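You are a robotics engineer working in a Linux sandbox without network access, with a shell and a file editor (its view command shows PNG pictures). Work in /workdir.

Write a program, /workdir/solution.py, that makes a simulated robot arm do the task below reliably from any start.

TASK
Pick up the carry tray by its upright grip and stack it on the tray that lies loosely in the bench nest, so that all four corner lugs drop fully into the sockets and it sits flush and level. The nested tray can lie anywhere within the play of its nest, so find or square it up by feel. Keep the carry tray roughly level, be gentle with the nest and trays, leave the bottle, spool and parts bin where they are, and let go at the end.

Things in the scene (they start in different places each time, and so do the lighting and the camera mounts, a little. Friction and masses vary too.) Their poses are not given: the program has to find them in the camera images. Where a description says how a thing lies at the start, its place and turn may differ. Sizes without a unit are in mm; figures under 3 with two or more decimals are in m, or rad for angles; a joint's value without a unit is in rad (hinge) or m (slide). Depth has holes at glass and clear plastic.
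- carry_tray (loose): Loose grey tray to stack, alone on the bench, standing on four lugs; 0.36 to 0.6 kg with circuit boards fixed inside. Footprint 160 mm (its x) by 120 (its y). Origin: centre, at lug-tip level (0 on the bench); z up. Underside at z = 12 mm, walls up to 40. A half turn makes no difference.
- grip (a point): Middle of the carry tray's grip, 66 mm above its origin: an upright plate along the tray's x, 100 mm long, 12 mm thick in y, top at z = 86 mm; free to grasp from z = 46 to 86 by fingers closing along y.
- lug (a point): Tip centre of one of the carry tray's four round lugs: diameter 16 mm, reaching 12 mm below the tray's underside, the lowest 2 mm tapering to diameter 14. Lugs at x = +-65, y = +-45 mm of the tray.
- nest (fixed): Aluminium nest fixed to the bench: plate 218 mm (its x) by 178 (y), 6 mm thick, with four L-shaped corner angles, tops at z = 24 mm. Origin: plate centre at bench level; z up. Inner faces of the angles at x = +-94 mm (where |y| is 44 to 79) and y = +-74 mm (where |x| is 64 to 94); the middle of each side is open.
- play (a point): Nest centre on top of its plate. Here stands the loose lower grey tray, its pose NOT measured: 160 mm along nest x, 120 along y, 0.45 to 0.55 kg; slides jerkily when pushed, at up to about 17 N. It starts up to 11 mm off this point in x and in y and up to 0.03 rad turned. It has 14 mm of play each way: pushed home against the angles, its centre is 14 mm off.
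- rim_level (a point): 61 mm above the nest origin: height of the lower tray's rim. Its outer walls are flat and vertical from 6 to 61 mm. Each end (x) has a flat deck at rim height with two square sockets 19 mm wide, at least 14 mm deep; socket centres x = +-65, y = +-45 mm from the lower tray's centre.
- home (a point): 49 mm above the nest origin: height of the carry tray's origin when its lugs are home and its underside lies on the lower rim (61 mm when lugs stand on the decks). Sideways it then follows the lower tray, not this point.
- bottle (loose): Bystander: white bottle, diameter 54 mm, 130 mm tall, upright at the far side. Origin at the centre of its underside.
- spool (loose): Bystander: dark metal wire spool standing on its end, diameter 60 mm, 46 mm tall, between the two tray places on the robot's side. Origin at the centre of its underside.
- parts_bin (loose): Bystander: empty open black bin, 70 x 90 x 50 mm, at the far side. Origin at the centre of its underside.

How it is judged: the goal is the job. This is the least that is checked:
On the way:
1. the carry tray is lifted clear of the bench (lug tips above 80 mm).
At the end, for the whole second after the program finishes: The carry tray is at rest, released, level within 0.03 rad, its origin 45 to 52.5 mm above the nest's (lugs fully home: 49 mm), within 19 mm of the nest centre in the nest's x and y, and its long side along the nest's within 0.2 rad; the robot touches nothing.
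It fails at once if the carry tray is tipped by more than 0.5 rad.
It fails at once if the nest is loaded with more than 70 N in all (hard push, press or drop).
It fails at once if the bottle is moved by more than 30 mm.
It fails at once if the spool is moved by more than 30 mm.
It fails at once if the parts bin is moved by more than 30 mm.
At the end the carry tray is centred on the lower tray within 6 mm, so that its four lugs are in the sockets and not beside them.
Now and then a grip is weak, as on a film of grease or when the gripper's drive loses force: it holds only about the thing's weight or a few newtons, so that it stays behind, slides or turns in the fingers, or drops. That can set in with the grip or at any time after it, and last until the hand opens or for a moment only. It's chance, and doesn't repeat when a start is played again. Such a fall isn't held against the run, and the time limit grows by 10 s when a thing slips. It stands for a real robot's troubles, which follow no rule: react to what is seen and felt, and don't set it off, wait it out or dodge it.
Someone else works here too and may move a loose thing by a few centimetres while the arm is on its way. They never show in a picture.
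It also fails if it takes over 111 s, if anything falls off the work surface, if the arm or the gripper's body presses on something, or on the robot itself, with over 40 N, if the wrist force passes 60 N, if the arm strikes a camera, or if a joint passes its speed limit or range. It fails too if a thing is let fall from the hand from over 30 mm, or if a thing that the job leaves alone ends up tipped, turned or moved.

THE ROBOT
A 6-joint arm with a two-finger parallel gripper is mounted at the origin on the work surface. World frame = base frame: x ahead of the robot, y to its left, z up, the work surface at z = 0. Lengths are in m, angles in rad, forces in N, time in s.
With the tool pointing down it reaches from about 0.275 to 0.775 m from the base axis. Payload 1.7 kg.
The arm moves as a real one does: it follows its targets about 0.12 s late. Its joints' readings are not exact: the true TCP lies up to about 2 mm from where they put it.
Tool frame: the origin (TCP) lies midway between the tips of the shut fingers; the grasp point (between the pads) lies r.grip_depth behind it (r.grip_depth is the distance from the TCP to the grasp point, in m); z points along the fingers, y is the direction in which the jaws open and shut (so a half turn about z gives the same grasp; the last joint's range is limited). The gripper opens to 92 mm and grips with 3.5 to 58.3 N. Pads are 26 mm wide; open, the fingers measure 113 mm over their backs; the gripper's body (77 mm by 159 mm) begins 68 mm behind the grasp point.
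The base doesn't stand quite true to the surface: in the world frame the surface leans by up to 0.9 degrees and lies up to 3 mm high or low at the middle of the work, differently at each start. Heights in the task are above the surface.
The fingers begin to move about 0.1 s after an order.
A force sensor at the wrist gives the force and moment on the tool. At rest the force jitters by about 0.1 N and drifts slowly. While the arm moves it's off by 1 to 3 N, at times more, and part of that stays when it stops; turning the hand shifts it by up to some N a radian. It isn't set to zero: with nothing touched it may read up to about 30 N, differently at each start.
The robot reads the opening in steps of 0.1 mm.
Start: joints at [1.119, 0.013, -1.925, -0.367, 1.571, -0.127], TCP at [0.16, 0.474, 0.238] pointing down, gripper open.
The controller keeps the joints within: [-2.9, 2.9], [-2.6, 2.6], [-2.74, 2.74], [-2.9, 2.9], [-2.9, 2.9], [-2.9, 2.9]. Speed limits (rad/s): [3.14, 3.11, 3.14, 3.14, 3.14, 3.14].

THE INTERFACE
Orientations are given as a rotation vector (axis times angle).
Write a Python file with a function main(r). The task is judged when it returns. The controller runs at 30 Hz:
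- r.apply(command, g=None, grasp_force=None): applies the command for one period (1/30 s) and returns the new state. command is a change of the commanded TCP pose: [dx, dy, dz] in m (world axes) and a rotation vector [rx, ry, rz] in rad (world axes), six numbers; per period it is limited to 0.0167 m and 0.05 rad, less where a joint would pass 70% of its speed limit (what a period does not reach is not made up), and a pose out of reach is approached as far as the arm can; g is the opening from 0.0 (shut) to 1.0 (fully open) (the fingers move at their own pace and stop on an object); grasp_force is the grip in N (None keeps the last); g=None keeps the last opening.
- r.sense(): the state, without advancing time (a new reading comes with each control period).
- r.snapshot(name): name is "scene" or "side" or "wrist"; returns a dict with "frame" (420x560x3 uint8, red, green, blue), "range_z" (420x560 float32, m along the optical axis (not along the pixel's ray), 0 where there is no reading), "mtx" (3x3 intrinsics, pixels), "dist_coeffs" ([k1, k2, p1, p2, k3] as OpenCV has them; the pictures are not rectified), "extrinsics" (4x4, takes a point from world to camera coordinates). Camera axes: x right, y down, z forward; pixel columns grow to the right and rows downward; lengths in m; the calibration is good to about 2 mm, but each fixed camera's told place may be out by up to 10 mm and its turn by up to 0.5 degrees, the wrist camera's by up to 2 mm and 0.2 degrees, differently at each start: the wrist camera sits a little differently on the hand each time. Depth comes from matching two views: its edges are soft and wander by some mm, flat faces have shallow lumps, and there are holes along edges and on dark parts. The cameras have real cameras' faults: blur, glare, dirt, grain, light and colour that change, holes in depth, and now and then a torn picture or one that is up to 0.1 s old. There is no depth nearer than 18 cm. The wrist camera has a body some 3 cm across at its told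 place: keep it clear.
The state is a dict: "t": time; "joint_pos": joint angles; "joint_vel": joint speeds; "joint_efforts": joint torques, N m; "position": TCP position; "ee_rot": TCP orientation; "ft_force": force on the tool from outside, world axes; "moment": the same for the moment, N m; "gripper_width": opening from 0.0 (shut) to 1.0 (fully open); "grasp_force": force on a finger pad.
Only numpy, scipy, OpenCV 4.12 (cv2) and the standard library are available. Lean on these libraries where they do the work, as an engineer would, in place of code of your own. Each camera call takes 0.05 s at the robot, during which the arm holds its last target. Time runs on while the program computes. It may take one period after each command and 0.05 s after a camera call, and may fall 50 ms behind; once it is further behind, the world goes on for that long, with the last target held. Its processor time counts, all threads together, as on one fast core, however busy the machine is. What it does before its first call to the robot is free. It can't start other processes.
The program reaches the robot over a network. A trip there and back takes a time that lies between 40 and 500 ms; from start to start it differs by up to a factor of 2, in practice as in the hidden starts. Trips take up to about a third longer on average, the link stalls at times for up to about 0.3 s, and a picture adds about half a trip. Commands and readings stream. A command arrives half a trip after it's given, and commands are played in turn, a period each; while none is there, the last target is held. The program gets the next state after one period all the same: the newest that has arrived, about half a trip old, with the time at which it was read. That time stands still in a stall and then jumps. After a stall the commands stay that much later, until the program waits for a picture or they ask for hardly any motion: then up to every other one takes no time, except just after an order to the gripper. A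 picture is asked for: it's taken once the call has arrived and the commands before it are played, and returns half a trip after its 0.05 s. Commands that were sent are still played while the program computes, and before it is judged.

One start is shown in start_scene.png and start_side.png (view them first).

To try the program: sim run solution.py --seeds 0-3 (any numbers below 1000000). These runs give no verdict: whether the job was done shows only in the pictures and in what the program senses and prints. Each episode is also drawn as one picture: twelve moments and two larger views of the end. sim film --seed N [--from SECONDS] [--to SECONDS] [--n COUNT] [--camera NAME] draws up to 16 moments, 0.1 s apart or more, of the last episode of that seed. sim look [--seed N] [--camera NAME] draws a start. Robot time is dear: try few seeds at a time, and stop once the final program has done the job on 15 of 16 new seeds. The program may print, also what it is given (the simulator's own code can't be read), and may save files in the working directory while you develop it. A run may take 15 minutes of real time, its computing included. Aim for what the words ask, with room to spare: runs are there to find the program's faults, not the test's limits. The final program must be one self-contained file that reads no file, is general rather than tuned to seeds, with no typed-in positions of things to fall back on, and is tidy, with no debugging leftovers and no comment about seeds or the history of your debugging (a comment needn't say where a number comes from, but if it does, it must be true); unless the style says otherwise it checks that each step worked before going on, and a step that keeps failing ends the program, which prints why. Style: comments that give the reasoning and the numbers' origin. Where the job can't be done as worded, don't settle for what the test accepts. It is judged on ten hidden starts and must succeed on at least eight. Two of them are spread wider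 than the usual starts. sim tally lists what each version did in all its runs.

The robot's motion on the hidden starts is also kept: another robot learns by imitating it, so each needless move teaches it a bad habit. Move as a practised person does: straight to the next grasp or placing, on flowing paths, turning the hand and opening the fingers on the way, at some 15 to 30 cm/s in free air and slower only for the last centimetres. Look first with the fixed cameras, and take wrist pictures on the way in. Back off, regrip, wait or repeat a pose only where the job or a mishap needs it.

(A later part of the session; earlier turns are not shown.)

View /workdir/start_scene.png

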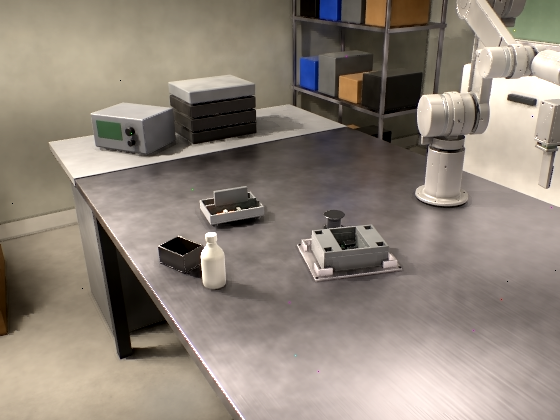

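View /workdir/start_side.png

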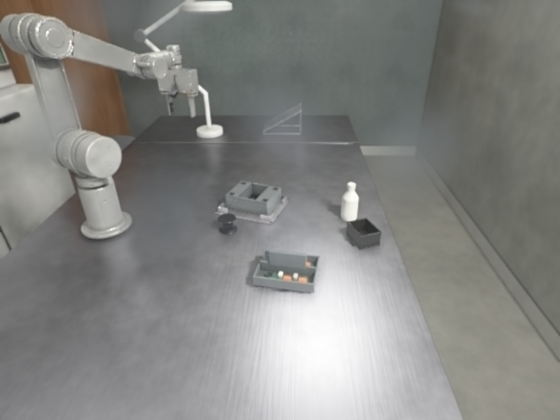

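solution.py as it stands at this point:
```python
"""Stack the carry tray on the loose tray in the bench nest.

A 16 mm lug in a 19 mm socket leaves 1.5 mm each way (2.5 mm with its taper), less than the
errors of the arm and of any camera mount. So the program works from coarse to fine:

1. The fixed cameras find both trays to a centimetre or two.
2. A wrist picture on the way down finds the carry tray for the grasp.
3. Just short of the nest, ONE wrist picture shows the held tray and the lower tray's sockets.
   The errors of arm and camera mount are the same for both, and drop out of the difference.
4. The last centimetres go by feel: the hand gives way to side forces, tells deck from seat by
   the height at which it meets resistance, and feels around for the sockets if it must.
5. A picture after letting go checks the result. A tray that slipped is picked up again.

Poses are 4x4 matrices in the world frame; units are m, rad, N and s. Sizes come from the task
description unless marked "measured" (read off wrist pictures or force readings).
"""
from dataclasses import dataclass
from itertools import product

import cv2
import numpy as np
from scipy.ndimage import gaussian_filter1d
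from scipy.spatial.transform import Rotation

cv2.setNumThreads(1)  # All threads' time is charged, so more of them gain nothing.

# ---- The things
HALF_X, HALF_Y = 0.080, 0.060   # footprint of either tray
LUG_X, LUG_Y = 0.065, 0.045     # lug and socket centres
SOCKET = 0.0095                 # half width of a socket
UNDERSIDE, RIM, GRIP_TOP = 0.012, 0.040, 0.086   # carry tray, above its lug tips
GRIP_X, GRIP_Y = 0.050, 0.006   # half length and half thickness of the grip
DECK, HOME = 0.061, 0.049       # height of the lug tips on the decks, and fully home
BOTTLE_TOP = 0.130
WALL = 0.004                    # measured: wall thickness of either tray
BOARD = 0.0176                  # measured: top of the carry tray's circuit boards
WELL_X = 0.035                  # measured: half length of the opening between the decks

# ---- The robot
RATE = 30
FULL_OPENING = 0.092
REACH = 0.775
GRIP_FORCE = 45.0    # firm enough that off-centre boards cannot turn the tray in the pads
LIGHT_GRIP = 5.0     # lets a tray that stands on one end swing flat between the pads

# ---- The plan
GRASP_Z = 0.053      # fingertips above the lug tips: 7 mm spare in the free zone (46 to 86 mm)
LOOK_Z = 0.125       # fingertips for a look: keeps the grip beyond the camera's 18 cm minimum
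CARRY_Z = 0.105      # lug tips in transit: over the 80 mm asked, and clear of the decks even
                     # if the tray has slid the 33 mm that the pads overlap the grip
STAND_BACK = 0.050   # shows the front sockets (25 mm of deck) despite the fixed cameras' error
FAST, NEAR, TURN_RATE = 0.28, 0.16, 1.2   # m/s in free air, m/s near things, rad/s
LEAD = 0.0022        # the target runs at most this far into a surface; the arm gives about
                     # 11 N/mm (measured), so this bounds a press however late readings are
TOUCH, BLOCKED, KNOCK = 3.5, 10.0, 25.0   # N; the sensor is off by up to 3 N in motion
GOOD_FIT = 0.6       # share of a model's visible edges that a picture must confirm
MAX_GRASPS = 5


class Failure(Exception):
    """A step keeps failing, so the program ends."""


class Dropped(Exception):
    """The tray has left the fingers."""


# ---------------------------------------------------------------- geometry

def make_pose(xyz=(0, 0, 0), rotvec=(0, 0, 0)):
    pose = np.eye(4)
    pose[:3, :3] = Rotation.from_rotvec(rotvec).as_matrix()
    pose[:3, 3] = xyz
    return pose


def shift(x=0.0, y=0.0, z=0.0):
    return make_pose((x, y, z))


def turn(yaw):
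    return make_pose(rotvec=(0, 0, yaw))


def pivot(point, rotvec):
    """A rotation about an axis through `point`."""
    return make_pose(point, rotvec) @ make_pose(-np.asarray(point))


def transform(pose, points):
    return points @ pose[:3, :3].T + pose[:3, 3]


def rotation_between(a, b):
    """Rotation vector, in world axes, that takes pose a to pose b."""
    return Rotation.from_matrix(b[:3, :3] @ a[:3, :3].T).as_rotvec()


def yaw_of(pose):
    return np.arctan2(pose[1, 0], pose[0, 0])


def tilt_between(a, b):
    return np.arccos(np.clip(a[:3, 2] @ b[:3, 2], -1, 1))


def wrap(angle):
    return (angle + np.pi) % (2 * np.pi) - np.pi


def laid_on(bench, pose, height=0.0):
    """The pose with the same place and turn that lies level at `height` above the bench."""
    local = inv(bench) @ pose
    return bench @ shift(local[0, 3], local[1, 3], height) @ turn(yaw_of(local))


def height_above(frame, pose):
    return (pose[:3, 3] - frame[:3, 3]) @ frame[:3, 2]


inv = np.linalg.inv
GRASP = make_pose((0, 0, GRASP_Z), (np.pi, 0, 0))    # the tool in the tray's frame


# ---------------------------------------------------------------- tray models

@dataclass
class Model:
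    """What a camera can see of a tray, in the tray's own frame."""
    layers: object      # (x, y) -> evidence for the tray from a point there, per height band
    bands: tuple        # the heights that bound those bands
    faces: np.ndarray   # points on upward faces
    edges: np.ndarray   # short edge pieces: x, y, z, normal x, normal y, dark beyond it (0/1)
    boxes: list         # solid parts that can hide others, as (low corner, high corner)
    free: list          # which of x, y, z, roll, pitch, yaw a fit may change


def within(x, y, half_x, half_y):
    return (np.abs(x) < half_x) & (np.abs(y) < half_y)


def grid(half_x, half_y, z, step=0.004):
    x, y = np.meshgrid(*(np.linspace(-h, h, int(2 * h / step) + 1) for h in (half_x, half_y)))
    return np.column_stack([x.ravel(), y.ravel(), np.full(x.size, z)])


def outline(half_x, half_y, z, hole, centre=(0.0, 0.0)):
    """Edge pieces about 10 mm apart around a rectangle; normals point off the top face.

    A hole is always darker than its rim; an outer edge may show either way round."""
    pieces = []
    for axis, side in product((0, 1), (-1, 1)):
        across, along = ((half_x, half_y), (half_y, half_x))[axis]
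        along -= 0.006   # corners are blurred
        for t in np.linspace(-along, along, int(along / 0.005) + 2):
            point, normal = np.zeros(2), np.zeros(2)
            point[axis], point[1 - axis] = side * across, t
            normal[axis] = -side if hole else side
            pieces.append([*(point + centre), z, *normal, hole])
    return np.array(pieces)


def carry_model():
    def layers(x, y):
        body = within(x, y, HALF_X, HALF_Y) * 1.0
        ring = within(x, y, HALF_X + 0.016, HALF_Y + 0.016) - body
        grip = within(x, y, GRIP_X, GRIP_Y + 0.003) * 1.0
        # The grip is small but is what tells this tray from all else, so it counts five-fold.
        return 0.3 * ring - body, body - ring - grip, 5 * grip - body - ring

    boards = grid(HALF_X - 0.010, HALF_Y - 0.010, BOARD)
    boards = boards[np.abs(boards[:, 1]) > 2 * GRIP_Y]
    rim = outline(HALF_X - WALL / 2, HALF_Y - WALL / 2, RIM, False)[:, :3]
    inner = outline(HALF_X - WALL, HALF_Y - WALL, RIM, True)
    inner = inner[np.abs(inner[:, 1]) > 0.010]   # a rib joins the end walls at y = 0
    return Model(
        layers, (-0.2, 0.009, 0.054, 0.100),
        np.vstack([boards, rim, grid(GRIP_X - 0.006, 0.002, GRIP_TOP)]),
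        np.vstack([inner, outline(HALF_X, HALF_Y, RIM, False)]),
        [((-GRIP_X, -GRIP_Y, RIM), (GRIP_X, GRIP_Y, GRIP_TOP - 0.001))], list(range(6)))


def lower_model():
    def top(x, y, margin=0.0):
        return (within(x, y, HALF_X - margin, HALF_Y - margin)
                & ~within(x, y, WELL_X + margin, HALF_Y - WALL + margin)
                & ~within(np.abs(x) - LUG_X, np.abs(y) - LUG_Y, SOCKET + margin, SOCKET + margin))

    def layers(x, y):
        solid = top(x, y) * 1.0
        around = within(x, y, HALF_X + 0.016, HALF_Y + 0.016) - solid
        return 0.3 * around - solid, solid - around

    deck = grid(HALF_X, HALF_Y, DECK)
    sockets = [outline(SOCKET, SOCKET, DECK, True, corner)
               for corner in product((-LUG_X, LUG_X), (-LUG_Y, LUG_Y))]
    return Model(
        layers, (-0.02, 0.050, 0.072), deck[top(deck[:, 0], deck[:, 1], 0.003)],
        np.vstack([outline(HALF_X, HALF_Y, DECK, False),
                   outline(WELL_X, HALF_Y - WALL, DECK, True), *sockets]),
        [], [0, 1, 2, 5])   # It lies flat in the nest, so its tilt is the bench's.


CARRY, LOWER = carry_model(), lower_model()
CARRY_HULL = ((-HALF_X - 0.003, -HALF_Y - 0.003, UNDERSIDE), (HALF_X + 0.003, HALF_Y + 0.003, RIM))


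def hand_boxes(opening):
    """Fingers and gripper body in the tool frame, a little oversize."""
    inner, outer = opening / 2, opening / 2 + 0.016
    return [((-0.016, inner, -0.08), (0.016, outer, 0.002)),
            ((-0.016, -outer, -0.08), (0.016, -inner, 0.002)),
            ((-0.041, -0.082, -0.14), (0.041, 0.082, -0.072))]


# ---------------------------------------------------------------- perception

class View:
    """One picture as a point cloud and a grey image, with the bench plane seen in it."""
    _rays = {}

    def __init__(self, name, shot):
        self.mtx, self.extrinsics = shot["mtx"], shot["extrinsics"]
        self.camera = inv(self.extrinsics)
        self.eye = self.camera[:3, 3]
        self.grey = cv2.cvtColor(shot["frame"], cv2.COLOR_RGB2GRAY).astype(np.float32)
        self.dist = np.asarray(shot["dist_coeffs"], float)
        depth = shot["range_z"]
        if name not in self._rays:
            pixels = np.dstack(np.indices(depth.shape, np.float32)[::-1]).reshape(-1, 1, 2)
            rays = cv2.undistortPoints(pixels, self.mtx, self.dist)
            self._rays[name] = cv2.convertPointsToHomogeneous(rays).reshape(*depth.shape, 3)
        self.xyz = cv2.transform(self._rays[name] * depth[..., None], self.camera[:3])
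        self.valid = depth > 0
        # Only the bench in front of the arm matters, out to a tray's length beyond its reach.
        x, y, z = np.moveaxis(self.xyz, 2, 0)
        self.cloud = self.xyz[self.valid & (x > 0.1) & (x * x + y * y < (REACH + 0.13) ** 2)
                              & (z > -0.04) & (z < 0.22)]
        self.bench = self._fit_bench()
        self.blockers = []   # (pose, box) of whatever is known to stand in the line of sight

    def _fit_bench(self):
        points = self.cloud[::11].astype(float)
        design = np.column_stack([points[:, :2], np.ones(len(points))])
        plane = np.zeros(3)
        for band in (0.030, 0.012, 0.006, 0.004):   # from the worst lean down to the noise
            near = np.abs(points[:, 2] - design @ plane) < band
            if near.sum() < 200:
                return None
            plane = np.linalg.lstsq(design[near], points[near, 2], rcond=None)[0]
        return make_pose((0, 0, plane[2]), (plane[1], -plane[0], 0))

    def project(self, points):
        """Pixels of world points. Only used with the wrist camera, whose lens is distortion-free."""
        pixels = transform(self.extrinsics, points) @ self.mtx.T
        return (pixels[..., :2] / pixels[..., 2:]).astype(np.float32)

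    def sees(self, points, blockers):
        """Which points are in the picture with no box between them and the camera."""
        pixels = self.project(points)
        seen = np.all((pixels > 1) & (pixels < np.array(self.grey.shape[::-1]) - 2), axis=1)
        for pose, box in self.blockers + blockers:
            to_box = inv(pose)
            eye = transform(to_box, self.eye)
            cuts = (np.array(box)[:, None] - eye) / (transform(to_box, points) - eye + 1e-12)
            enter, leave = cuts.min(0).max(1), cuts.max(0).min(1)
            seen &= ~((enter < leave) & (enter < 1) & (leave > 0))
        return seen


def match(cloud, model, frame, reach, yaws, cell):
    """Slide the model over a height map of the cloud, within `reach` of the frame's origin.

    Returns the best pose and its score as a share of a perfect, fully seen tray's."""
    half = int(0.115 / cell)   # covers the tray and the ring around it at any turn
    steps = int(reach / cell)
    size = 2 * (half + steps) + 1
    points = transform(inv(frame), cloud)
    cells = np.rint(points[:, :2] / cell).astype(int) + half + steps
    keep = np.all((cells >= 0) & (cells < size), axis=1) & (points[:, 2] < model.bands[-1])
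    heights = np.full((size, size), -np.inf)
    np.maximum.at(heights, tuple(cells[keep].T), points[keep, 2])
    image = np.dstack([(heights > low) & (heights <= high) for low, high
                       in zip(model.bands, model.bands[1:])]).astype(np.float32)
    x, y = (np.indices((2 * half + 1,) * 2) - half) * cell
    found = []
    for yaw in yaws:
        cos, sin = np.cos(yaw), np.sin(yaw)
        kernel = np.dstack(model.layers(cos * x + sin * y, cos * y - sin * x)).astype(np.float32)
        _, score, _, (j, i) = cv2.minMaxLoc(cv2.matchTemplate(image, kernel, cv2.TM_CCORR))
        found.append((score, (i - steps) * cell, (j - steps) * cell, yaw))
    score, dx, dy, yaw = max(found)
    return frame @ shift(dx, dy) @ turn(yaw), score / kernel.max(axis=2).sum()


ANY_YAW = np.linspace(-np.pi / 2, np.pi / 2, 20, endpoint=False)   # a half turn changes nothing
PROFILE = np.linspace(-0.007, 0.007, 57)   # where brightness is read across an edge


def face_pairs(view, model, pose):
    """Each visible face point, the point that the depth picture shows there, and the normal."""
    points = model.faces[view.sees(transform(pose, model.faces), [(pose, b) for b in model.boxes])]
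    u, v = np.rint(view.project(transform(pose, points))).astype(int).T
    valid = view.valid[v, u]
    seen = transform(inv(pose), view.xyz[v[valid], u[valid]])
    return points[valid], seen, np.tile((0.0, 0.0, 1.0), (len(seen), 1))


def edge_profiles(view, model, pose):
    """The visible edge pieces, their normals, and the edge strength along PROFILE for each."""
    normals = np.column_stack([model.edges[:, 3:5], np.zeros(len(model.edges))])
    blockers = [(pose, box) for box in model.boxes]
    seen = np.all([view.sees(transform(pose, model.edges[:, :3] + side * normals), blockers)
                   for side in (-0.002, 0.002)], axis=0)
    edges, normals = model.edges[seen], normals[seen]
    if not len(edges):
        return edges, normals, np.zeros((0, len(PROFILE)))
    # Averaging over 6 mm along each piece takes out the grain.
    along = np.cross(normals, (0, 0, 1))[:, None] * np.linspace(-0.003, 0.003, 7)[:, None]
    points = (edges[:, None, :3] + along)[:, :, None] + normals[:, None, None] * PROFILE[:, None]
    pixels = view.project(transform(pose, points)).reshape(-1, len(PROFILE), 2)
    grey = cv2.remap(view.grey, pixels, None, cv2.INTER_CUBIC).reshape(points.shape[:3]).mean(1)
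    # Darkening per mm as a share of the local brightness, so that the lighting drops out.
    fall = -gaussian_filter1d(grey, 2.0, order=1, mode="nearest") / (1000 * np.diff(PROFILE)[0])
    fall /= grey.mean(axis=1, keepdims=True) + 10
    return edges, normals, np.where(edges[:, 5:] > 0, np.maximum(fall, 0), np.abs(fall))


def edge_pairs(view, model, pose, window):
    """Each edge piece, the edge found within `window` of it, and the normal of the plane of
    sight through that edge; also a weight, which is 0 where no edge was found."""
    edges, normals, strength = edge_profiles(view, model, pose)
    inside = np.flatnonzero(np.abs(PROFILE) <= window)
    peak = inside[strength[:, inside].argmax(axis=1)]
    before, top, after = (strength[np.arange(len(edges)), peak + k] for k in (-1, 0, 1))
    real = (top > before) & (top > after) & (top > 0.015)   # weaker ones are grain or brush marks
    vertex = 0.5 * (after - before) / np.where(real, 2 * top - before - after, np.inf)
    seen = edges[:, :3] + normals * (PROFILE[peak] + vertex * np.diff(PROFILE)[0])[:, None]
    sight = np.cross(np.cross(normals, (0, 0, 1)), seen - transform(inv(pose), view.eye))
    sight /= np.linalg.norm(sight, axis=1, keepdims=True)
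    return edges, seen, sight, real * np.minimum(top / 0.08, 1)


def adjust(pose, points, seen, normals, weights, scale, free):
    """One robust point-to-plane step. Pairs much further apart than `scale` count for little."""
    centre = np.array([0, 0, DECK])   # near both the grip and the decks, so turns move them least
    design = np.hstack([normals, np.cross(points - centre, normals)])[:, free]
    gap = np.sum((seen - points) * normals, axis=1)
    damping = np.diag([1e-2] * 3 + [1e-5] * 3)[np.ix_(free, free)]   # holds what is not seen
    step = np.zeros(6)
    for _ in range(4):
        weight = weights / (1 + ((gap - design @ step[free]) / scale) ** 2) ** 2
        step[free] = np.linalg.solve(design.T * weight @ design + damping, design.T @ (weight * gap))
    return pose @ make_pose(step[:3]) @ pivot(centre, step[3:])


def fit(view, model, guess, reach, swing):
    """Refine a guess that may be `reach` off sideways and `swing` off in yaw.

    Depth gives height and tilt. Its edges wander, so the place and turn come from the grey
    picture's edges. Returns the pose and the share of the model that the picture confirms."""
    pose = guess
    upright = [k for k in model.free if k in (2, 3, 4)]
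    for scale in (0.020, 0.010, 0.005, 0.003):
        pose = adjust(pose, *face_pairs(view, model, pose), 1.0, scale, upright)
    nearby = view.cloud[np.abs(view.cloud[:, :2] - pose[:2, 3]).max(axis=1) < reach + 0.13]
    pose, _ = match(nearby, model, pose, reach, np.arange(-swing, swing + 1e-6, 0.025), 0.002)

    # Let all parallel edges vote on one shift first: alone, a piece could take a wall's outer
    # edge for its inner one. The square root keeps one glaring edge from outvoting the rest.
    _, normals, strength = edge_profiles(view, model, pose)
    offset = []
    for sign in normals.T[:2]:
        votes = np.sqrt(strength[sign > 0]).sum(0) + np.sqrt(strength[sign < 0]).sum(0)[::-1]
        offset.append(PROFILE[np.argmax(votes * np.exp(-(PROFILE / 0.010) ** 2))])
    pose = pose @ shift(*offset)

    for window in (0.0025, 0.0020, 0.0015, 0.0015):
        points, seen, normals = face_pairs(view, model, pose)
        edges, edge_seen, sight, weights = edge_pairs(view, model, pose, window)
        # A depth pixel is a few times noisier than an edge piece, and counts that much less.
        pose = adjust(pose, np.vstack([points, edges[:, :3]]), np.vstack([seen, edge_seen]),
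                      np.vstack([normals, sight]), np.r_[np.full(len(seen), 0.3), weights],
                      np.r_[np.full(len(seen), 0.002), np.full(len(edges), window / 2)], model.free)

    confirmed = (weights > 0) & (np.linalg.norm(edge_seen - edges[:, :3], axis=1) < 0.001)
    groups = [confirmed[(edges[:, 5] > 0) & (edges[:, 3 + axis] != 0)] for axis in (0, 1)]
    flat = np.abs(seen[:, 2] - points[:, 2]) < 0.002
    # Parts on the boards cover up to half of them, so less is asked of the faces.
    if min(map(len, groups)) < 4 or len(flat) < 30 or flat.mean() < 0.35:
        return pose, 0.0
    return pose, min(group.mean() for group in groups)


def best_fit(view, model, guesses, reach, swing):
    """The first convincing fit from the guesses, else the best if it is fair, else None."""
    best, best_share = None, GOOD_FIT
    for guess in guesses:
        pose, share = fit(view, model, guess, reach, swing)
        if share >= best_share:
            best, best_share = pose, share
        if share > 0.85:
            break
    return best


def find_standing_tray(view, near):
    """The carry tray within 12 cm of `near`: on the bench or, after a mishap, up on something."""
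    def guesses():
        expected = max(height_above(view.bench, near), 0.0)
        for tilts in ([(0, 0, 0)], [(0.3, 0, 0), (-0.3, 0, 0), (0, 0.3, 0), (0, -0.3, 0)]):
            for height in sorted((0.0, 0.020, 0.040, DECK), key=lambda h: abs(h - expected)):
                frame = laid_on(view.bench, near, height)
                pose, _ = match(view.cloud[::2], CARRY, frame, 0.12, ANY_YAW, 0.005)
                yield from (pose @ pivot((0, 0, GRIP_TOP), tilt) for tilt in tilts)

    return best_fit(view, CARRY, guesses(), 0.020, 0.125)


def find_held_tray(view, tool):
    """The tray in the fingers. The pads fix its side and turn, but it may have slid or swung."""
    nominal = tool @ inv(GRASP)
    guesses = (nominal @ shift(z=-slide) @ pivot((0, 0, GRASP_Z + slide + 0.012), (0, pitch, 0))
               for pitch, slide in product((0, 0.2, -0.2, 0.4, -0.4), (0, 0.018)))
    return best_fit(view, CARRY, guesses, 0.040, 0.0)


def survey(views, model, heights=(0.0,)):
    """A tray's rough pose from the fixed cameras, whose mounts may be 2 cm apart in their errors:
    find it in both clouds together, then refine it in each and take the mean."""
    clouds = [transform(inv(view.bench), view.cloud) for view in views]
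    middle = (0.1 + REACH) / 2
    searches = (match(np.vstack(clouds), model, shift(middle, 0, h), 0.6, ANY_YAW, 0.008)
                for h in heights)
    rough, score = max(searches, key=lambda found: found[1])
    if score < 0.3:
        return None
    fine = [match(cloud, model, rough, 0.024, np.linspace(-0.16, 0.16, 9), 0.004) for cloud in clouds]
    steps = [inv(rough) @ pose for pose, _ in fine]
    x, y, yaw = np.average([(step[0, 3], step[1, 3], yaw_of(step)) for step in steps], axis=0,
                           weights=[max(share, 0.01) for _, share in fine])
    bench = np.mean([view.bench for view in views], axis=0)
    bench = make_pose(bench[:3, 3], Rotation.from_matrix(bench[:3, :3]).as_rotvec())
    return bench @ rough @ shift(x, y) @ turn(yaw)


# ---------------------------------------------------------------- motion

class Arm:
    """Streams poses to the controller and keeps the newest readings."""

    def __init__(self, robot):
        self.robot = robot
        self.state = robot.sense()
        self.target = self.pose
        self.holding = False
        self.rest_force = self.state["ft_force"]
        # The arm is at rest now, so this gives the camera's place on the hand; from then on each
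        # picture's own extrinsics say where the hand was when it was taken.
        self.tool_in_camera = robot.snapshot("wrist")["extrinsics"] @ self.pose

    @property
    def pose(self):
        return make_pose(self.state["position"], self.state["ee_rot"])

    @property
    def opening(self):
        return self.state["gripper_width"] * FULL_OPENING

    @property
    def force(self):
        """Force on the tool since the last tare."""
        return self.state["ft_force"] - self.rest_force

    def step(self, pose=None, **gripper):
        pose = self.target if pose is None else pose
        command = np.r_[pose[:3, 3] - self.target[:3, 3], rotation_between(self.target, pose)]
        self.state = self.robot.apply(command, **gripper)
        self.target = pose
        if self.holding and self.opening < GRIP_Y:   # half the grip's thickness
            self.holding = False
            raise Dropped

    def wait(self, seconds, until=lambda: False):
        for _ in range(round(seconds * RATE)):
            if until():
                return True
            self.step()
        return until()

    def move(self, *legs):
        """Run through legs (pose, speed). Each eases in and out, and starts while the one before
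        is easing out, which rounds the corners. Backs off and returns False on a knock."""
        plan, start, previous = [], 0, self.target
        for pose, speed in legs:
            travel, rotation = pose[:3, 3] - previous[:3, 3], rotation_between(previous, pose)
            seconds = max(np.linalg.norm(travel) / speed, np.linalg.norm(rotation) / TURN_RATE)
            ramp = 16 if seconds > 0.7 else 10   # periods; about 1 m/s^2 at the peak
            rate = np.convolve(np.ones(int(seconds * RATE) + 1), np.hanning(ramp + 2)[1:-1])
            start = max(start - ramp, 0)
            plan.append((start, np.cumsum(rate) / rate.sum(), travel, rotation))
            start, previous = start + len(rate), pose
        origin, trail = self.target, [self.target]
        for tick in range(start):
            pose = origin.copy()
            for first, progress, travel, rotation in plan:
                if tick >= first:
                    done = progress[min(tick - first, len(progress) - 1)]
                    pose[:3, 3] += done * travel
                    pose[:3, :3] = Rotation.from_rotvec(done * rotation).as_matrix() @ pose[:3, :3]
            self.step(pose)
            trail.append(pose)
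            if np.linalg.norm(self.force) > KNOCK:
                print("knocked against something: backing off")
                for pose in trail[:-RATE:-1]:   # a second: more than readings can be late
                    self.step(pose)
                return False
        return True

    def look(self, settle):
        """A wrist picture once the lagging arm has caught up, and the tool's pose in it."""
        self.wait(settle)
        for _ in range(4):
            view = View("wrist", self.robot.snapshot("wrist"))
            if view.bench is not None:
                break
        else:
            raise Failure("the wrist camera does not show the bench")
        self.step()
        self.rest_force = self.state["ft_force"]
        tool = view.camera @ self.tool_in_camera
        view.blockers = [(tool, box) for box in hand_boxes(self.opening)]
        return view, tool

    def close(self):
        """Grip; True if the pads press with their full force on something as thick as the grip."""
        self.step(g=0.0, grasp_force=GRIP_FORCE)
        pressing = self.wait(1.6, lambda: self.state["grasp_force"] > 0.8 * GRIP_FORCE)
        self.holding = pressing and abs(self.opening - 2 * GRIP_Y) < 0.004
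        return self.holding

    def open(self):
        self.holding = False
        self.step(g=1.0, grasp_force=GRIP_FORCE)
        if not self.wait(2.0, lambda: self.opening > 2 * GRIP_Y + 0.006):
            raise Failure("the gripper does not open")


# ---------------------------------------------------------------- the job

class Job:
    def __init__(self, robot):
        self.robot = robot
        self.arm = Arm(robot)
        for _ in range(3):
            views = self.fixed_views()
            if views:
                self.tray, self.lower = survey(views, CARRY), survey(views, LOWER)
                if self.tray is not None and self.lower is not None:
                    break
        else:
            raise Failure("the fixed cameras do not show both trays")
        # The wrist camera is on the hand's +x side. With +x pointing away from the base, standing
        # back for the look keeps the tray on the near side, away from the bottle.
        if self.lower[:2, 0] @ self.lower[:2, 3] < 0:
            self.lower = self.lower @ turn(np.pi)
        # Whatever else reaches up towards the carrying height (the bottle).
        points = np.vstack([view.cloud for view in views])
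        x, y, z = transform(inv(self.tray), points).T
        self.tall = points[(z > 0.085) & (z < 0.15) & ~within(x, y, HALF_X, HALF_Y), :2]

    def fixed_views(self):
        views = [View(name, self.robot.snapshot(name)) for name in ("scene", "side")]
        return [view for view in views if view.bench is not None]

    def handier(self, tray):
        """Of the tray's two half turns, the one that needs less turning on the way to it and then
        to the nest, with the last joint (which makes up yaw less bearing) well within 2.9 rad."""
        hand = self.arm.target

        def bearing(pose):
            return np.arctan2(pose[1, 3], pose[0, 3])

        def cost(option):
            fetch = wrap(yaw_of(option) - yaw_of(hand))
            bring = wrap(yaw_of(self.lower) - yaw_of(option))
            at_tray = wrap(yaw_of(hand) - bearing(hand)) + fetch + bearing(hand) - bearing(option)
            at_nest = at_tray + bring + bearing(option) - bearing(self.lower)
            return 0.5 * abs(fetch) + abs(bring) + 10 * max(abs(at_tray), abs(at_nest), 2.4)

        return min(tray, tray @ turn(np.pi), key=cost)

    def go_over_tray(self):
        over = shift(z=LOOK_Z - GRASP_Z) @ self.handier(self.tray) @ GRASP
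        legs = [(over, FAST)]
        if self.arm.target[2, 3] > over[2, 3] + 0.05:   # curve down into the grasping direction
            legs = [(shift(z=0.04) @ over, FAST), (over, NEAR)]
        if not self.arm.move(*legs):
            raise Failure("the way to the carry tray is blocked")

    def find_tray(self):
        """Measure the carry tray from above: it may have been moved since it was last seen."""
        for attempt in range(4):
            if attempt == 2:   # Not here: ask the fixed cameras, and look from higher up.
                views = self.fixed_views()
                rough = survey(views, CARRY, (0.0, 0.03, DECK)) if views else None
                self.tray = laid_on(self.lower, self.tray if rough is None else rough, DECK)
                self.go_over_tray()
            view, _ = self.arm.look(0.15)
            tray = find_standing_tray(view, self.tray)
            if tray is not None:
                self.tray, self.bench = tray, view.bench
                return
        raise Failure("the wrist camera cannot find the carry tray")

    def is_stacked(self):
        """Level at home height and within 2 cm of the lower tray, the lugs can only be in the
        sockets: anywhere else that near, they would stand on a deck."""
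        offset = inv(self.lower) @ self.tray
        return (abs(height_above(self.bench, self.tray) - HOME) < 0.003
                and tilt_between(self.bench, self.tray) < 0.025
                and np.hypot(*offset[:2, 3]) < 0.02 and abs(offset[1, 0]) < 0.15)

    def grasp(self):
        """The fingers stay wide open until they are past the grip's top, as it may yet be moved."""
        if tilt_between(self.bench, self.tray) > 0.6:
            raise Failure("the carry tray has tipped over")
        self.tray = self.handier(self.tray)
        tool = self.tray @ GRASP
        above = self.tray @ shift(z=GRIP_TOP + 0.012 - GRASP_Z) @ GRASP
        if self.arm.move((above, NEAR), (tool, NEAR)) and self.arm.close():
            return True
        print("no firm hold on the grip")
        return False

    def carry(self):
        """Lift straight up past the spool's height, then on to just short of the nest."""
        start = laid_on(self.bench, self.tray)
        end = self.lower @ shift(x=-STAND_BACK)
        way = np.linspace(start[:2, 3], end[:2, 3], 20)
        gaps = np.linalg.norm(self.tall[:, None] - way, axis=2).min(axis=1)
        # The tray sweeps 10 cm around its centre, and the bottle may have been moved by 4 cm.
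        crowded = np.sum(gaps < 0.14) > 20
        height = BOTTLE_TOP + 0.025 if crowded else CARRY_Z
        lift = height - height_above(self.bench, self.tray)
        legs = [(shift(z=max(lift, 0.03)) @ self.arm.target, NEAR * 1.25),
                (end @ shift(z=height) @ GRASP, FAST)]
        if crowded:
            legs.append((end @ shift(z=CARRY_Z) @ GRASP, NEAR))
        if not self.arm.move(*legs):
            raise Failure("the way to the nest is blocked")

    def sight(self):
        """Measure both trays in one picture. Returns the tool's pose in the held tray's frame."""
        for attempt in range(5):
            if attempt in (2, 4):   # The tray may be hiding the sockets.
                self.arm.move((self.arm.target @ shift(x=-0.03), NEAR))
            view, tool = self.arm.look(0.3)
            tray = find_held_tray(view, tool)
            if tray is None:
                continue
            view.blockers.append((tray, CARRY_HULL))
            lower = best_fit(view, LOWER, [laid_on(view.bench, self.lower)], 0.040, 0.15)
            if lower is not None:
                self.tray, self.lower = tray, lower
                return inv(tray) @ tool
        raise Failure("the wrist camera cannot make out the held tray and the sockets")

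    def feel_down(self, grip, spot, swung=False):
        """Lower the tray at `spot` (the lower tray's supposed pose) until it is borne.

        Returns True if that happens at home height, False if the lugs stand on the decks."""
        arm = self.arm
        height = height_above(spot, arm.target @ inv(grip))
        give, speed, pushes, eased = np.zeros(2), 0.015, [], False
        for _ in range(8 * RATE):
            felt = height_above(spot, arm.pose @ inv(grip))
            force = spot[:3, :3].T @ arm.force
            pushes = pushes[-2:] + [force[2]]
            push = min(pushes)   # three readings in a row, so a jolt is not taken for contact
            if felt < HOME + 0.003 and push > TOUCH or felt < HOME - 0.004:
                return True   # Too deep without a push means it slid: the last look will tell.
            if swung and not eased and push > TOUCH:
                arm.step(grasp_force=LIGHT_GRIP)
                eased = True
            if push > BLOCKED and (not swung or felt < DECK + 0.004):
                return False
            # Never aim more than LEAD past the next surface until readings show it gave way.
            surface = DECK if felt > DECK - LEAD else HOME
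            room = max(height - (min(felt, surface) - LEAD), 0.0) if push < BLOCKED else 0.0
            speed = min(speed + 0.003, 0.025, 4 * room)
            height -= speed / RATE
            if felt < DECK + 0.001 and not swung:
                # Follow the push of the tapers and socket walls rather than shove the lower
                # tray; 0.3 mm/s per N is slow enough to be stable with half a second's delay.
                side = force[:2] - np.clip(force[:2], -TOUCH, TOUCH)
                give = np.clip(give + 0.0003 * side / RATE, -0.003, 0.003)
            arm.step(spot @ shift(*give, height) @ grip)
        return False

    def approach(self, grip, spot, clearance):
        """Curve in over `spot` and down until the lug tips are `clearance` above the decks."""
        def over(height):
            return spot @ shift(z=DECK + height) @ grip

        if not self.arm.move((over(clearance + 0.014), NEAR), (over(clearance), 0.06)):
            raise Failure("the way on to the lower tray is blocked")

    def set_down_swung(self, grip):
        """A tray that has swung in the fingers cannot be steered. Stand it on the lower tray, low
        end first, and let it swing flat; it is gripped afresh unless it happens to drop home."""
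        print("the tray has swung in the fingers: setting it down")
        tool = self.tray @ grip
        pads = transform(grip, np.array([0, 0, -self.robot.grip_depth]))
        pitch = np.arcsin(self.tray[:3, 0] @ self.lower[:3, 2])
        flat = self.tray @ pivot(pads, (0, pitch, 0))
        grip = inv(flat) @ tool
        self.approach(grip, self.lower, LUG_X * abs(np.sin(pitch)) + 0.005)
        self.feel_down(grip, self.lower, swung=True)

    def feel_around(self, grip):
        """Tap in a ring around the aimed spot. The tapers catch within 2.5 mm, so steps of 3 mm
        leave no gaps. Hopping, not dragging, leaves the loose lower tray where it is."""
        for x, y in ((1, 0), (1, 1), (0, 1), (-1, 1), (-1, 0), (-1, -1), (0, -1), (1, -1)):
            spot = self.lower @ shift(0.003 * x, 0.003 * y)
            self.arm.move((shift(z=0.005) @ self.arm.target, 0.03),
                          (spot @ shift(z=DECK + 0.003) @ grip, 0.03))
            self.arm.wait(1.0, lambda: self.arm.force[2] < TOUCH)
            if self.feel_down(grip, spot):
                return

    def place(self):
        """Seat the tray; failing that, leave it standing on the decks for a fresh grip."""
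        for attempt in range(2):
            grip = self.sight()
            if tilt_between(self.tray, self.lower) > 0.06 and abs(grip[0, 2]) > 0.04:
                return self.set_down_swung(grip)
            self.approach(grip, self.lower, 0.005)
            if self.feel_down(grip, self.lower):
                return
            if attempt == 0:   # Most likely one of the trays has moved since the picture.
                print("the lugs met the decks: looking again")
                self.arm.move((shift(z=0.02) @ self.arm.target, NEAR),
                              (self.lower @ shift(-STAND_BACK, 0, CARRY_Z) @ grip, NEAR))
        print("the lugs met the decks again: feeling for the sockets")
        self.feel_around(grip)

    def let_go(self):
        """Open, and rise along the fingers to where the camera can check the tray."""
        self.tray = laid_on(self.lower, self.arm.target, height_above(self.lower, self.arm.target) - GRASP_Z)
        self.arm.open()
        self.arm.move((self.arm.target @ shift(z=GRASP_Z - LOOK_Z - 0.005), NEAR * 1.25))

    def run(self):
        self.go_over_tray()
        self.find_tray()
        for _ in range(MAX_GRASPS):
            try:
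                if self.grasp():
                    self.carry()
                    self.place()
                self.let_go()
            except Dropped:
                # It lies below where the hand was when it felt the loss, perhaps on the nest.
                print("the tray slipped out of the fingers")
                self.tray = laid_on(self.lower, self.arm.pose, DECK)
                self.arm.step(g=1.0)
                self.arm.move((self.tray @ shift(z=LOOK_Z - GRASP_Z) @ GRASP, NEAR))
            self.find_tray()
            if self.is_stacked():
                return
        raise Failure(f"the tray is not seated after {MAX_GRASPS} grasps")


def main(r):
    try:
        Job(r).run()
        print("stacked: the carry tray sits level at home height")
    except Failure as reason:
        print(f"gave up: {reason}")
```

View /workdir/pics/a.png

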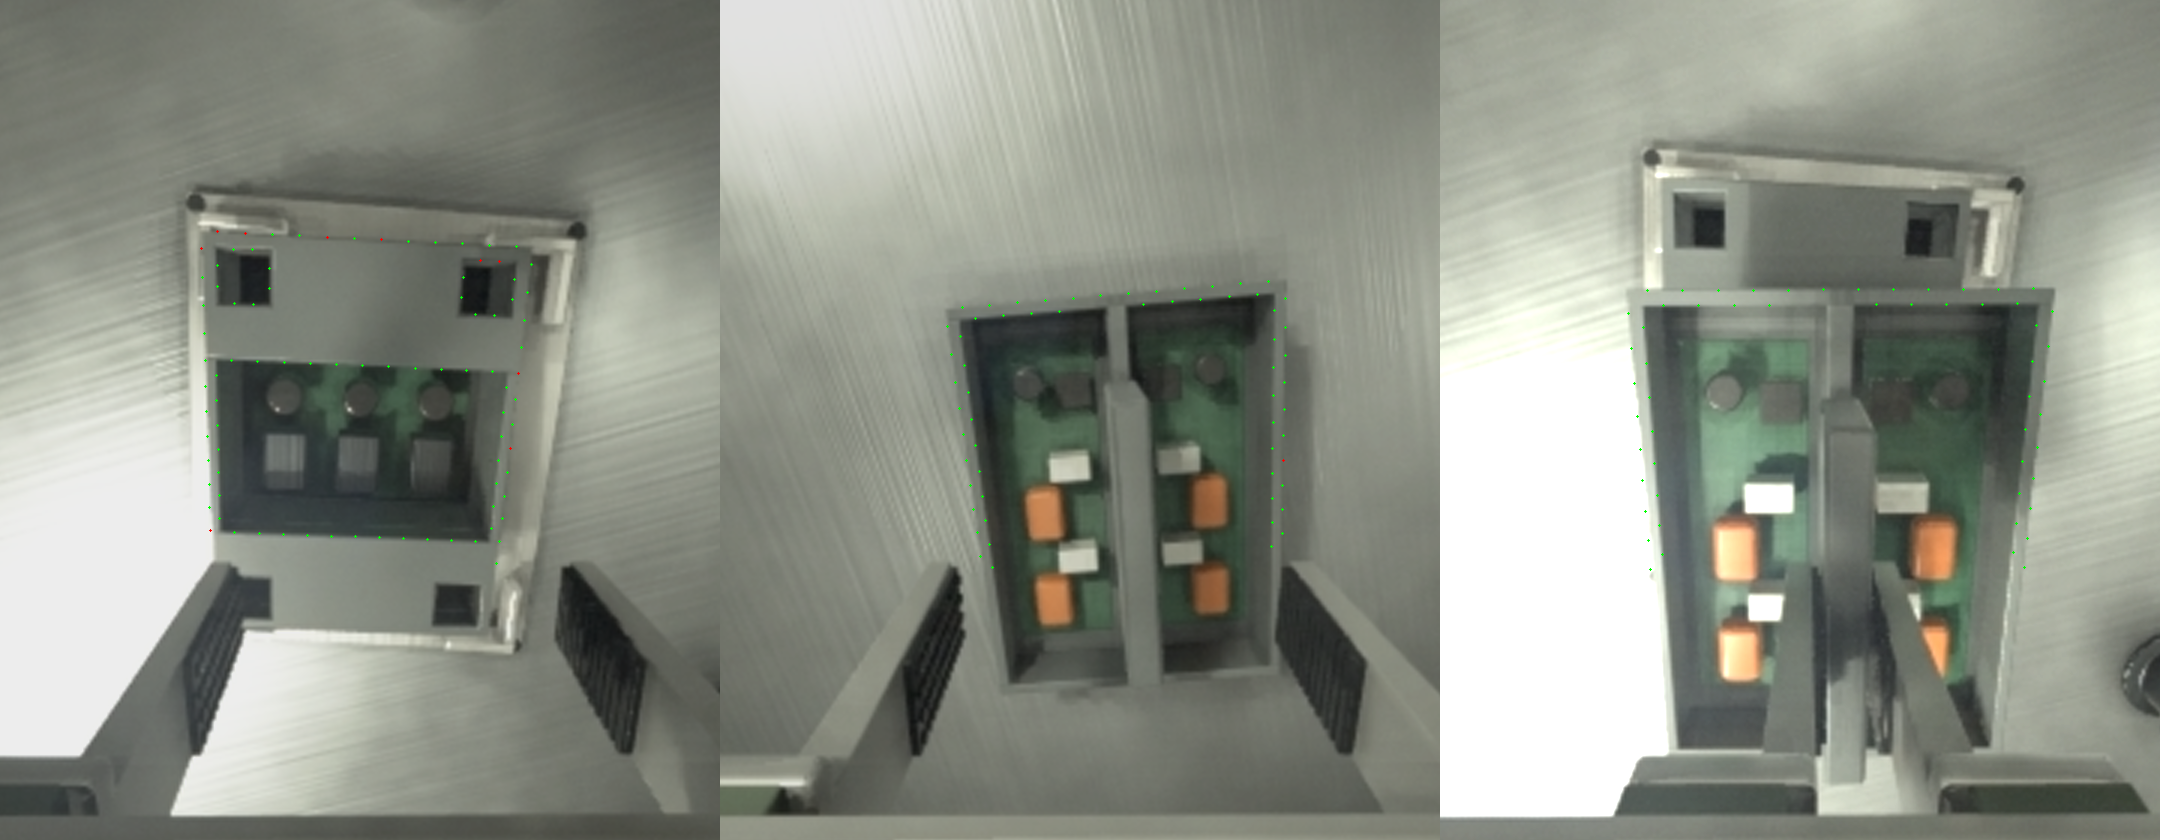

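```bash
cd /workdir; python3 - <<'E'
s=open('solution.py').read()
def rep(a,b):
    global s
    assert s.count(a)==1,a
    s=s.replace(a,b)
rep('''    # Let all parallel edges vote on one shift first: alone, a piece could take a wall's outer
    # edge for its inner one. The square root keeps one glaring edge from outvoting the rest.
    _, normals, strength = edge_profiles(view, model, pose)
    offset = []
    for sign in normals.T[:2]:
        votes = np.sqrt(strength[sign > 0]).sum(0) + np.sqrt(strength[sign < 0]).sum(0)[::-1]
        offset.append(PROFILE[np.argmax(votes * np.exp(-(PROFILE / 0.010) ** 2))])
    pose = pose @ shift(*offset)

''','''    pose = snap_to_edges(view, model, pose)
''')
rep('''def edge_pairs(''','''def snap_to_edges(view, model, pose):
    """Let all edges vote on one small shift and turn: alone, a piece could take a wall's outer
    edge or foot for its inner edge. The square root keeps a glaring edge from outvoting the rest."""
    edges, normals, strength = edge_profiles(view, model, pose)
    if not len(edges):
        return pose
    middle = edges[:, :3].mean(axis=0)
    levers = np.cross(edges[:, :3] - middle, normals)[:, 2:]
    shifts = PROFILE[np.abs(PROFILE) < 0.005]
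    options = []
    for yaw in np.linspace(-0.048, 0.048, 17):
        where = normals[:, :2].sum(axis=1, keepdims=True) * shifts + yaw * levers
        index = np.rint(np.interp(where, PROFILE, np.arange(len(PROFILE)))).astype(int)
        support = np.sqrt(np.take_along_axis(strength, index, axis=1))
        along_x, along_y = np.abs(normals[:, :2]).T @ support   # each edge fixes only one axis
        options.append((along_x.max() + along_y.max(), yaw,
                        shifts[along_x.argmax()], shifts[along_y.argmax()]))
    _, yaw, dx, dy = max(options)
    return pose @ shift(dx, dy) @ pivot(middle, (0, 0, yaw))


def edge_pairs(''')
rep('''    return edges, normals, np.where(edges[:, 5:] > 0, np.maximum(fall, 0), np.abs(fall))''',
'''    # Beyond a hole's near edge lies its dark bottom. A wall or the bench may show either way.
    near_side = np.sum((transform(inv(pose), view.eye) - edges[:, :3]) * normals, axis=1) < 0
    darkens = (edges[:, 5] > 0) & near_side
    return edges, normals, np.where(darkens[:, None], np.maximum(fall, 0), np.abs(fall))''')
rep('''    return edges, seen, sight, real * np.minimum(top / 0.08, 1)''',
'''    # Glare on the bench eats into outer edges, so they count less than those of holes.
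    return edges, seen, sight, real * np.minimum(top / 0.08, 1) * np.where(edges[:, 5] > 0, 1, 0.3)''')
rep('''normals point off the top face.

    A hole is always darker than its rim; an outer edge may show either way round."""''','''normals point off the top face."""''')
rep("dark beyond it (0/1)","bounds a hole (0/1)")
rep("int(along / 0.005) + 2","int(along / 0.003) + 2")
rep("about 10 mm apart","about 6 mm apart")
rep("along -= 0.006 ","along -= 0.005 ")
rep('''        around = within(x, y, HALF_X + 0.016, HALF_Y + 0.016) - solid
        return 0.3 * around - solid, solid - around''','''        around = within(x, y, HALF_X + 0.016, HALF_Y + 0.016) - solid
        return 0.5 * (around - solid), solid - 0.5 * around''')
rep('''STAND_BACK = 0.050   # shows the front sockets (25 mm of deck) despite the fixed cameras' error''',
'''STAND_BACK = 0.062   # shows the whole 45 mm front deck despite the fixed cameras' error''')
open('solution.py','w').write(s)
E
sed -i 's/if score < 0.3:/if score < 0.15:/' solution.py
OPENBLAS_NUM_THREADS=1 python3 dev/offline.py
```

```text
[ 571.9186 -264.8392    1.4354   -0.0089    0.012    -1.7309] [602.1633 147.4883   6.7077   0.0105   0.0106  -0.3112] 0.05960479000000002 0.25187565
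    [np.float32(0.6), np.float32(0.49)]
[521.1705 -87.4541  -8.9225   0.0034  -0.017    0.9824] [649.8832 235.1564  -2.8937   0.0173  -0.0013  -0.3113] 0.013708390000000015 0.24116291
    [np.float32(0.51), np.float32(0.52)]
[587.9111 142.2959  -8.0588   0.0077   0.0108   0.5884] [ 623.916  -181.9713   -8.6753    0.0045    0.0125    0.3113] 0.012484600000000068 0.23606695999999983
    [np.float32(0.48), np.float32(0.52)]
[ 620.1842 -108.1945    4.7986    0.0068    0.0122    0.5084] [561.1277 310.4162   5.6298  -0.0043   0.0133  -0.3113] 0.013404599999999878 0.23098606
    [np.float32(0.52), np.float32(0.52)]
[523.1548  92.3302  -8.3469  -0.0108  -0.0126   0.6357] [ 650.0167 -276.4622   -5.7843   -0.0013   -0.0166    0.0029] 0.0103639900000001 0.20731303999999984
    [np.float32(0.56), np.float32(0.51)]
[590.4012 151.9935   6.8405  -0.0007   0.0133  -1.4908] [ 628.9822 -260.9063    1.3075    0.0128    0.0037   -0.1465] 0.010416870000000245 0.23649249999999977
    [np.float32(0.56), np.float32(0.49)]
[ 582.9732 -212.1212    2.4957   -0.0026    0.0058   -0.8677] [571.0971 196.4329   3.6843   0.0021   0.006   -0.1171] 0.01328971000000001 0.2261044700000001
    [np.float32(0.47), np.float32(0.53)]
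     fit [607.6984 145.7311   5.6106   0.0113   0.0036  -0.3132] 0.94 82ms
0 [array([607.6984, 145.7311,   5.6106,   0.0113,   0.0036,  -0.3132])] 0.11356643000000011
     fit [ 578.7597 -265.2199    2.6888    0.0051   -0.0071    1.4106] 1.0 89ms
1 [array([ 578.7597, -265.2199,    2.6888,    0.0051,   -0.0071,    1.4106])] 0.14699760900000003
     fit [ 578.9209 -265.5293    2.6289    0.0063   -0.0012    1.4104] 1.0 74ms
2 [array([ 578.9209, -265.5293,    2.6289,    0.0063,   -0.0012,    1.4104])] 0.1273501800000001
3 [] 0.008337889999999959
     fit [ 572.6173 -263.6091    2.6241    0.0049    0.0026    1.3336] 1.0 48ms
  held [ 6.6773 -0.7728 -4.9555  0.0059  0.0039  0.0027]
4 [array([ 572.6173, -263.6091,    2.6241,    0.0049,    0.0026,    1.3336])] 0.057718110000000156
     fit [ 571.6186 -262.557   100.6957    0.0062   -0.003     1.333 ] 1.0 49ms
  held [ 7.1557 -0.4218 -5.6198  0.0043 -0.0006  0.003 ]
5 [array([ 571.6186, -262.557 ,  100.6957,    0.0062,   -0.003 ,    1.333 ])] 0.05662905000000018
     fit [566.4687 147.1578 102.9822   0.0042  -0.002   -0.2668] 1.0 51ms
  held [ 6.7515 -1.0307 -4.722   0.0042 -0.0005  0.0037]
     fit [607.6995 145.2794   5.6562   0.0114   0.0035  -0.3086] 1.0 66ms
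6 [array([566.4687, 147.1578, 102.9822,   0.0042,  -0.002 ,  -0.2668]), array([607.6995, 145.2794,   5.6562,   0.0114,   0.0035,  -0.3086])] 0.1277798699999999
```

```bash
cd /workdir; sed -i 's/if score < 0.15:/if score < 0.25:   # a tray seen from these two cameras scores about 0.5 (measured)/' solution.py
cat > dev/wrap.py <<'E'
import sys, pickle, time, numpy as np
sys.path.insert(0,'/workdir')
import solution as S
from scipy.spatial.transform import Rotation
np.set_printoptions(precision=2,suppress=True,linewidth=170)
def d(T): return None if T is None else np.r_[T[:3,3]*1e3,1e3*Rotation.from_matrix(T[:3,:3]).as_euler('xyz')]
class Rec:
    def __init__(s,r): s.r=r; s.grip_depth=r.grip_depth; s.log=[]; s.pics=[]; s.job=None; s.phase=''; s.st=r.sense(); s.fault=None; s.events=[]
    def sense(s): return s.r.sense()
    def snapshot(s,n):
        p=s.r.snapshot(n); s.pics.append((n,s.phase,s.r.sense(),p)); return p
    def apply(s,c,**k):
        if s.fault: k=s.fault(s,k)
        s.st=s.r.apply(c,**k); s.log.append((s.phase,np.array(c),k,s.st,s.arm.target)); return s.st
def run(r,fault=None,setup=None):
    R=Rec(r); R.fault=fault
    ai=S.Arm.__init__
    def init(self,rob): R.arm=self; ai(self,rob)
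    S.Arm.__init__=init
    f0=S.fit
    def fit(v,m,*a):
        p,q=f0(v,m,*a); 
        if q<0.86: print('    fit','C' if m is S.CARRY else 'L',d(p),round(q,2))
        return p,q
    S.fit=fit
    def hook(name):
        f=getattr(S.Job,name)
        def g(self,*a,**k):
            R.job=self; R.phase=name; t0=R.st['t']; n0=len(R.log); pre=(self.tray,self.lower)
            out=f(self,*a,**k); msg=None
            if name=='find_tray': msg=('tray',d(self.tray),'vs prior',d(S.inv(pre[0])@self.tray)[[0,1,5]],'h %.1f tilt %.3f'%(1e3*S.height_above(self.bench,self.tray),S.tilt_between(self.bench,self.tray)),'rel lower',d(S.inv(self.lower)@self.tray)[[0,1,5]])
            if name=='sight': msg=('held',d(S.GRASP@S.inv(out)),'lower vs prior',d(S.inv(pre[1])@self.lower)[[0,1,2,5]])
            if name=='feel_down':
                F=np.array([l[3]['ft_force']-self.arm.rest_force for l in R.log[n0:]]); msg=(out,'pose',d(S.inv(a[1])@self.arm.pose@S.inv(a[0])),'maxF',abs(F).max(0) if len(F) else 0)
            if msg: print('%5.1f'%R.st['t'],name,*msg)
            R.events.append((name,t0,R.st['t'],self.tray,self.lower,a,out if name=='sight' else None))
            return out
        setattr(S.Job,name,g)
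    for n in ['go_over_tray','find_tray','grasp','carry','sight','approach','feel_down','let_go','set_down_swung','feel_around']: hook(n)
    if setup: setup(R)
    try: S.main(R)
    finally:
        fn='/workdir/data/run_%d.pkl'%(time.time_ns()//1000%10**10); print(fn)
        pickle.dump((R.pics,R.log,R.events),open(fn,'wb'))
def main(r): run(r)
E
sim run dev/wrap.py --seeds 0-2 --film
```

```text
seed 0: ran (19.66 s, 0.65 s of it while the program computed)
  peaks (forces smoothed over 0.04 s; joint_speed as a share of its limit): {'wrist_N': 5.91, 'joint_speed': 0.5}
  printed:
      5.2 find_tray tray [  578.91  -265.59     2.7     -3.71    -0.03 -1731.52] vs prior [ 1.29  7.33 -0.78] h 0.4 tilt 0.007 rel lower [  103.75  -402.31 -1420.34]
    the tray slipped out of the fingers
        fit C [ 663.03 -419.52   61.95    4.71   -7.4  1406.02] 0.0
        fit C [ 668.19 -455.05   57.71   85.07  679.54 1562.74] 0.0
      8.4 find_tray tray [ 577.15 -264.79    2.78    3.79   -4.59 1410.71] vs prior [-2.19 -0.44  4.65] h 0.3 tilt 0.003 rel lower [ 101.82 -402.09 1721.94]
        fit L [ 607.8   145.83    5.57   11.42    3.47 -312.44] 0.71
     13.5 sight held [-0.28 -1.18 -0.13 -0.68 11.97  0.97] lower vs prior [ 5.26 -1.81 -0.93 -1.18]
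     16.6 feel_down True pose [ 0.48  0.32 50.33  0.32 -2.13  0.02] maxF [1.28 0.54 6.59]
     18.2 find_tray tray [ 608.08  145.75   55.14   11.27   10.89 -311.88] vs prior [ 0.47 -0.57  1.46] h 49.3 tilt 0.008 rel lower [0.11 0.57 0.48]
    stacked: the carry tray sits level at home height
    /workdir/data/run_2137748213.pkl
seed 1: ran (15.05 s, 0.5 s of it while the program computed)
  peaks (forces smoothed over 0.04 s; joint_speed as a share of its limit): {'wrist_N': 6.55, 'joint_speed': 0.19}
  printed:
      4.5 find_tray tray [584.09 144.14   0.67   7.31  17.39 570.52] vs prior [ -3.54   6.65 -54.97] h 0.3 tilt 0.005 rel lower [ 61.53 324.14 259.19]
        fit L [ 617.69 -180.62    0.07    3.97   12.91  294.06] 0.74
      8.7 sight held [0.01 0.74 0.43 0.95 7.54 0.82] lower vs prior [ -5.93   4.69   8.76 -17.21]
     11.9 feel_down True pose [ 0.61 -0.12 50.51 -1.11 -2.24 -0.36] maxF [1.65 1.22 7.02]
     13.5 find_tray tray [ 618.6  -180.68   49.68    3.16   21.61  292.29] vs prior [ 0.62  0.56 -0.99] h 49.5 tilt 0.009 rel lower [ 0.21 -0.13 -1.8 ]
    stacked: the carry tray sits level at home height
    /workdir/data/run_2130782531.pkl
seed 2: ran (14.38 s, 0.42 s of it while the program computed)
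  peaks (forces smoothed over 0.04 s; joint_speed as a share of its limit): {'wrist_N': 6.9, 'joint_speed': 0.46}; upsets: ['carry_tray was moved 19 mm at 3.4 s']
  printed:
      4.5 find_tray tray [ 533.64 -107.78   -0.56    1.79   -3.54  945.46] vs prior [ -9.92 -21.76 -37.04] h 0.3 tilt 0.007 rel lower [  -6.   -354.48 1256.68]
      8.6 sight held [-0.39 -0.96  0.45 -0.1  10.28 -0.29] lower vs prior [ 0.65 -2.98  6.05 21.86]
     11.5 feel_down True pose [ 0.51  0.41 50.63  0.57 -2.36  0.05] maxF [1.86 1.32 6.84]
     13.0 find_tray tray [ 647.92  224.77   52.51    9.81    6.34 -289.86] vs prior [ 0.42 -0.39 -0.85] h 49.3 tilt 0.007 rel lower [ 0.27  0.56 -0.56]
    stacked: the carry tray sits level at home height
    /workdir/data/run_2130058159.pkl
seed 0 drawn, picture: /workdir/pics/film_11_0.png
seed 1 drawn, picture: /workdir/pics/film_11_1.png
seed 2 drawn, picture: /workdir/pics/film_11_2.png
3 run
```

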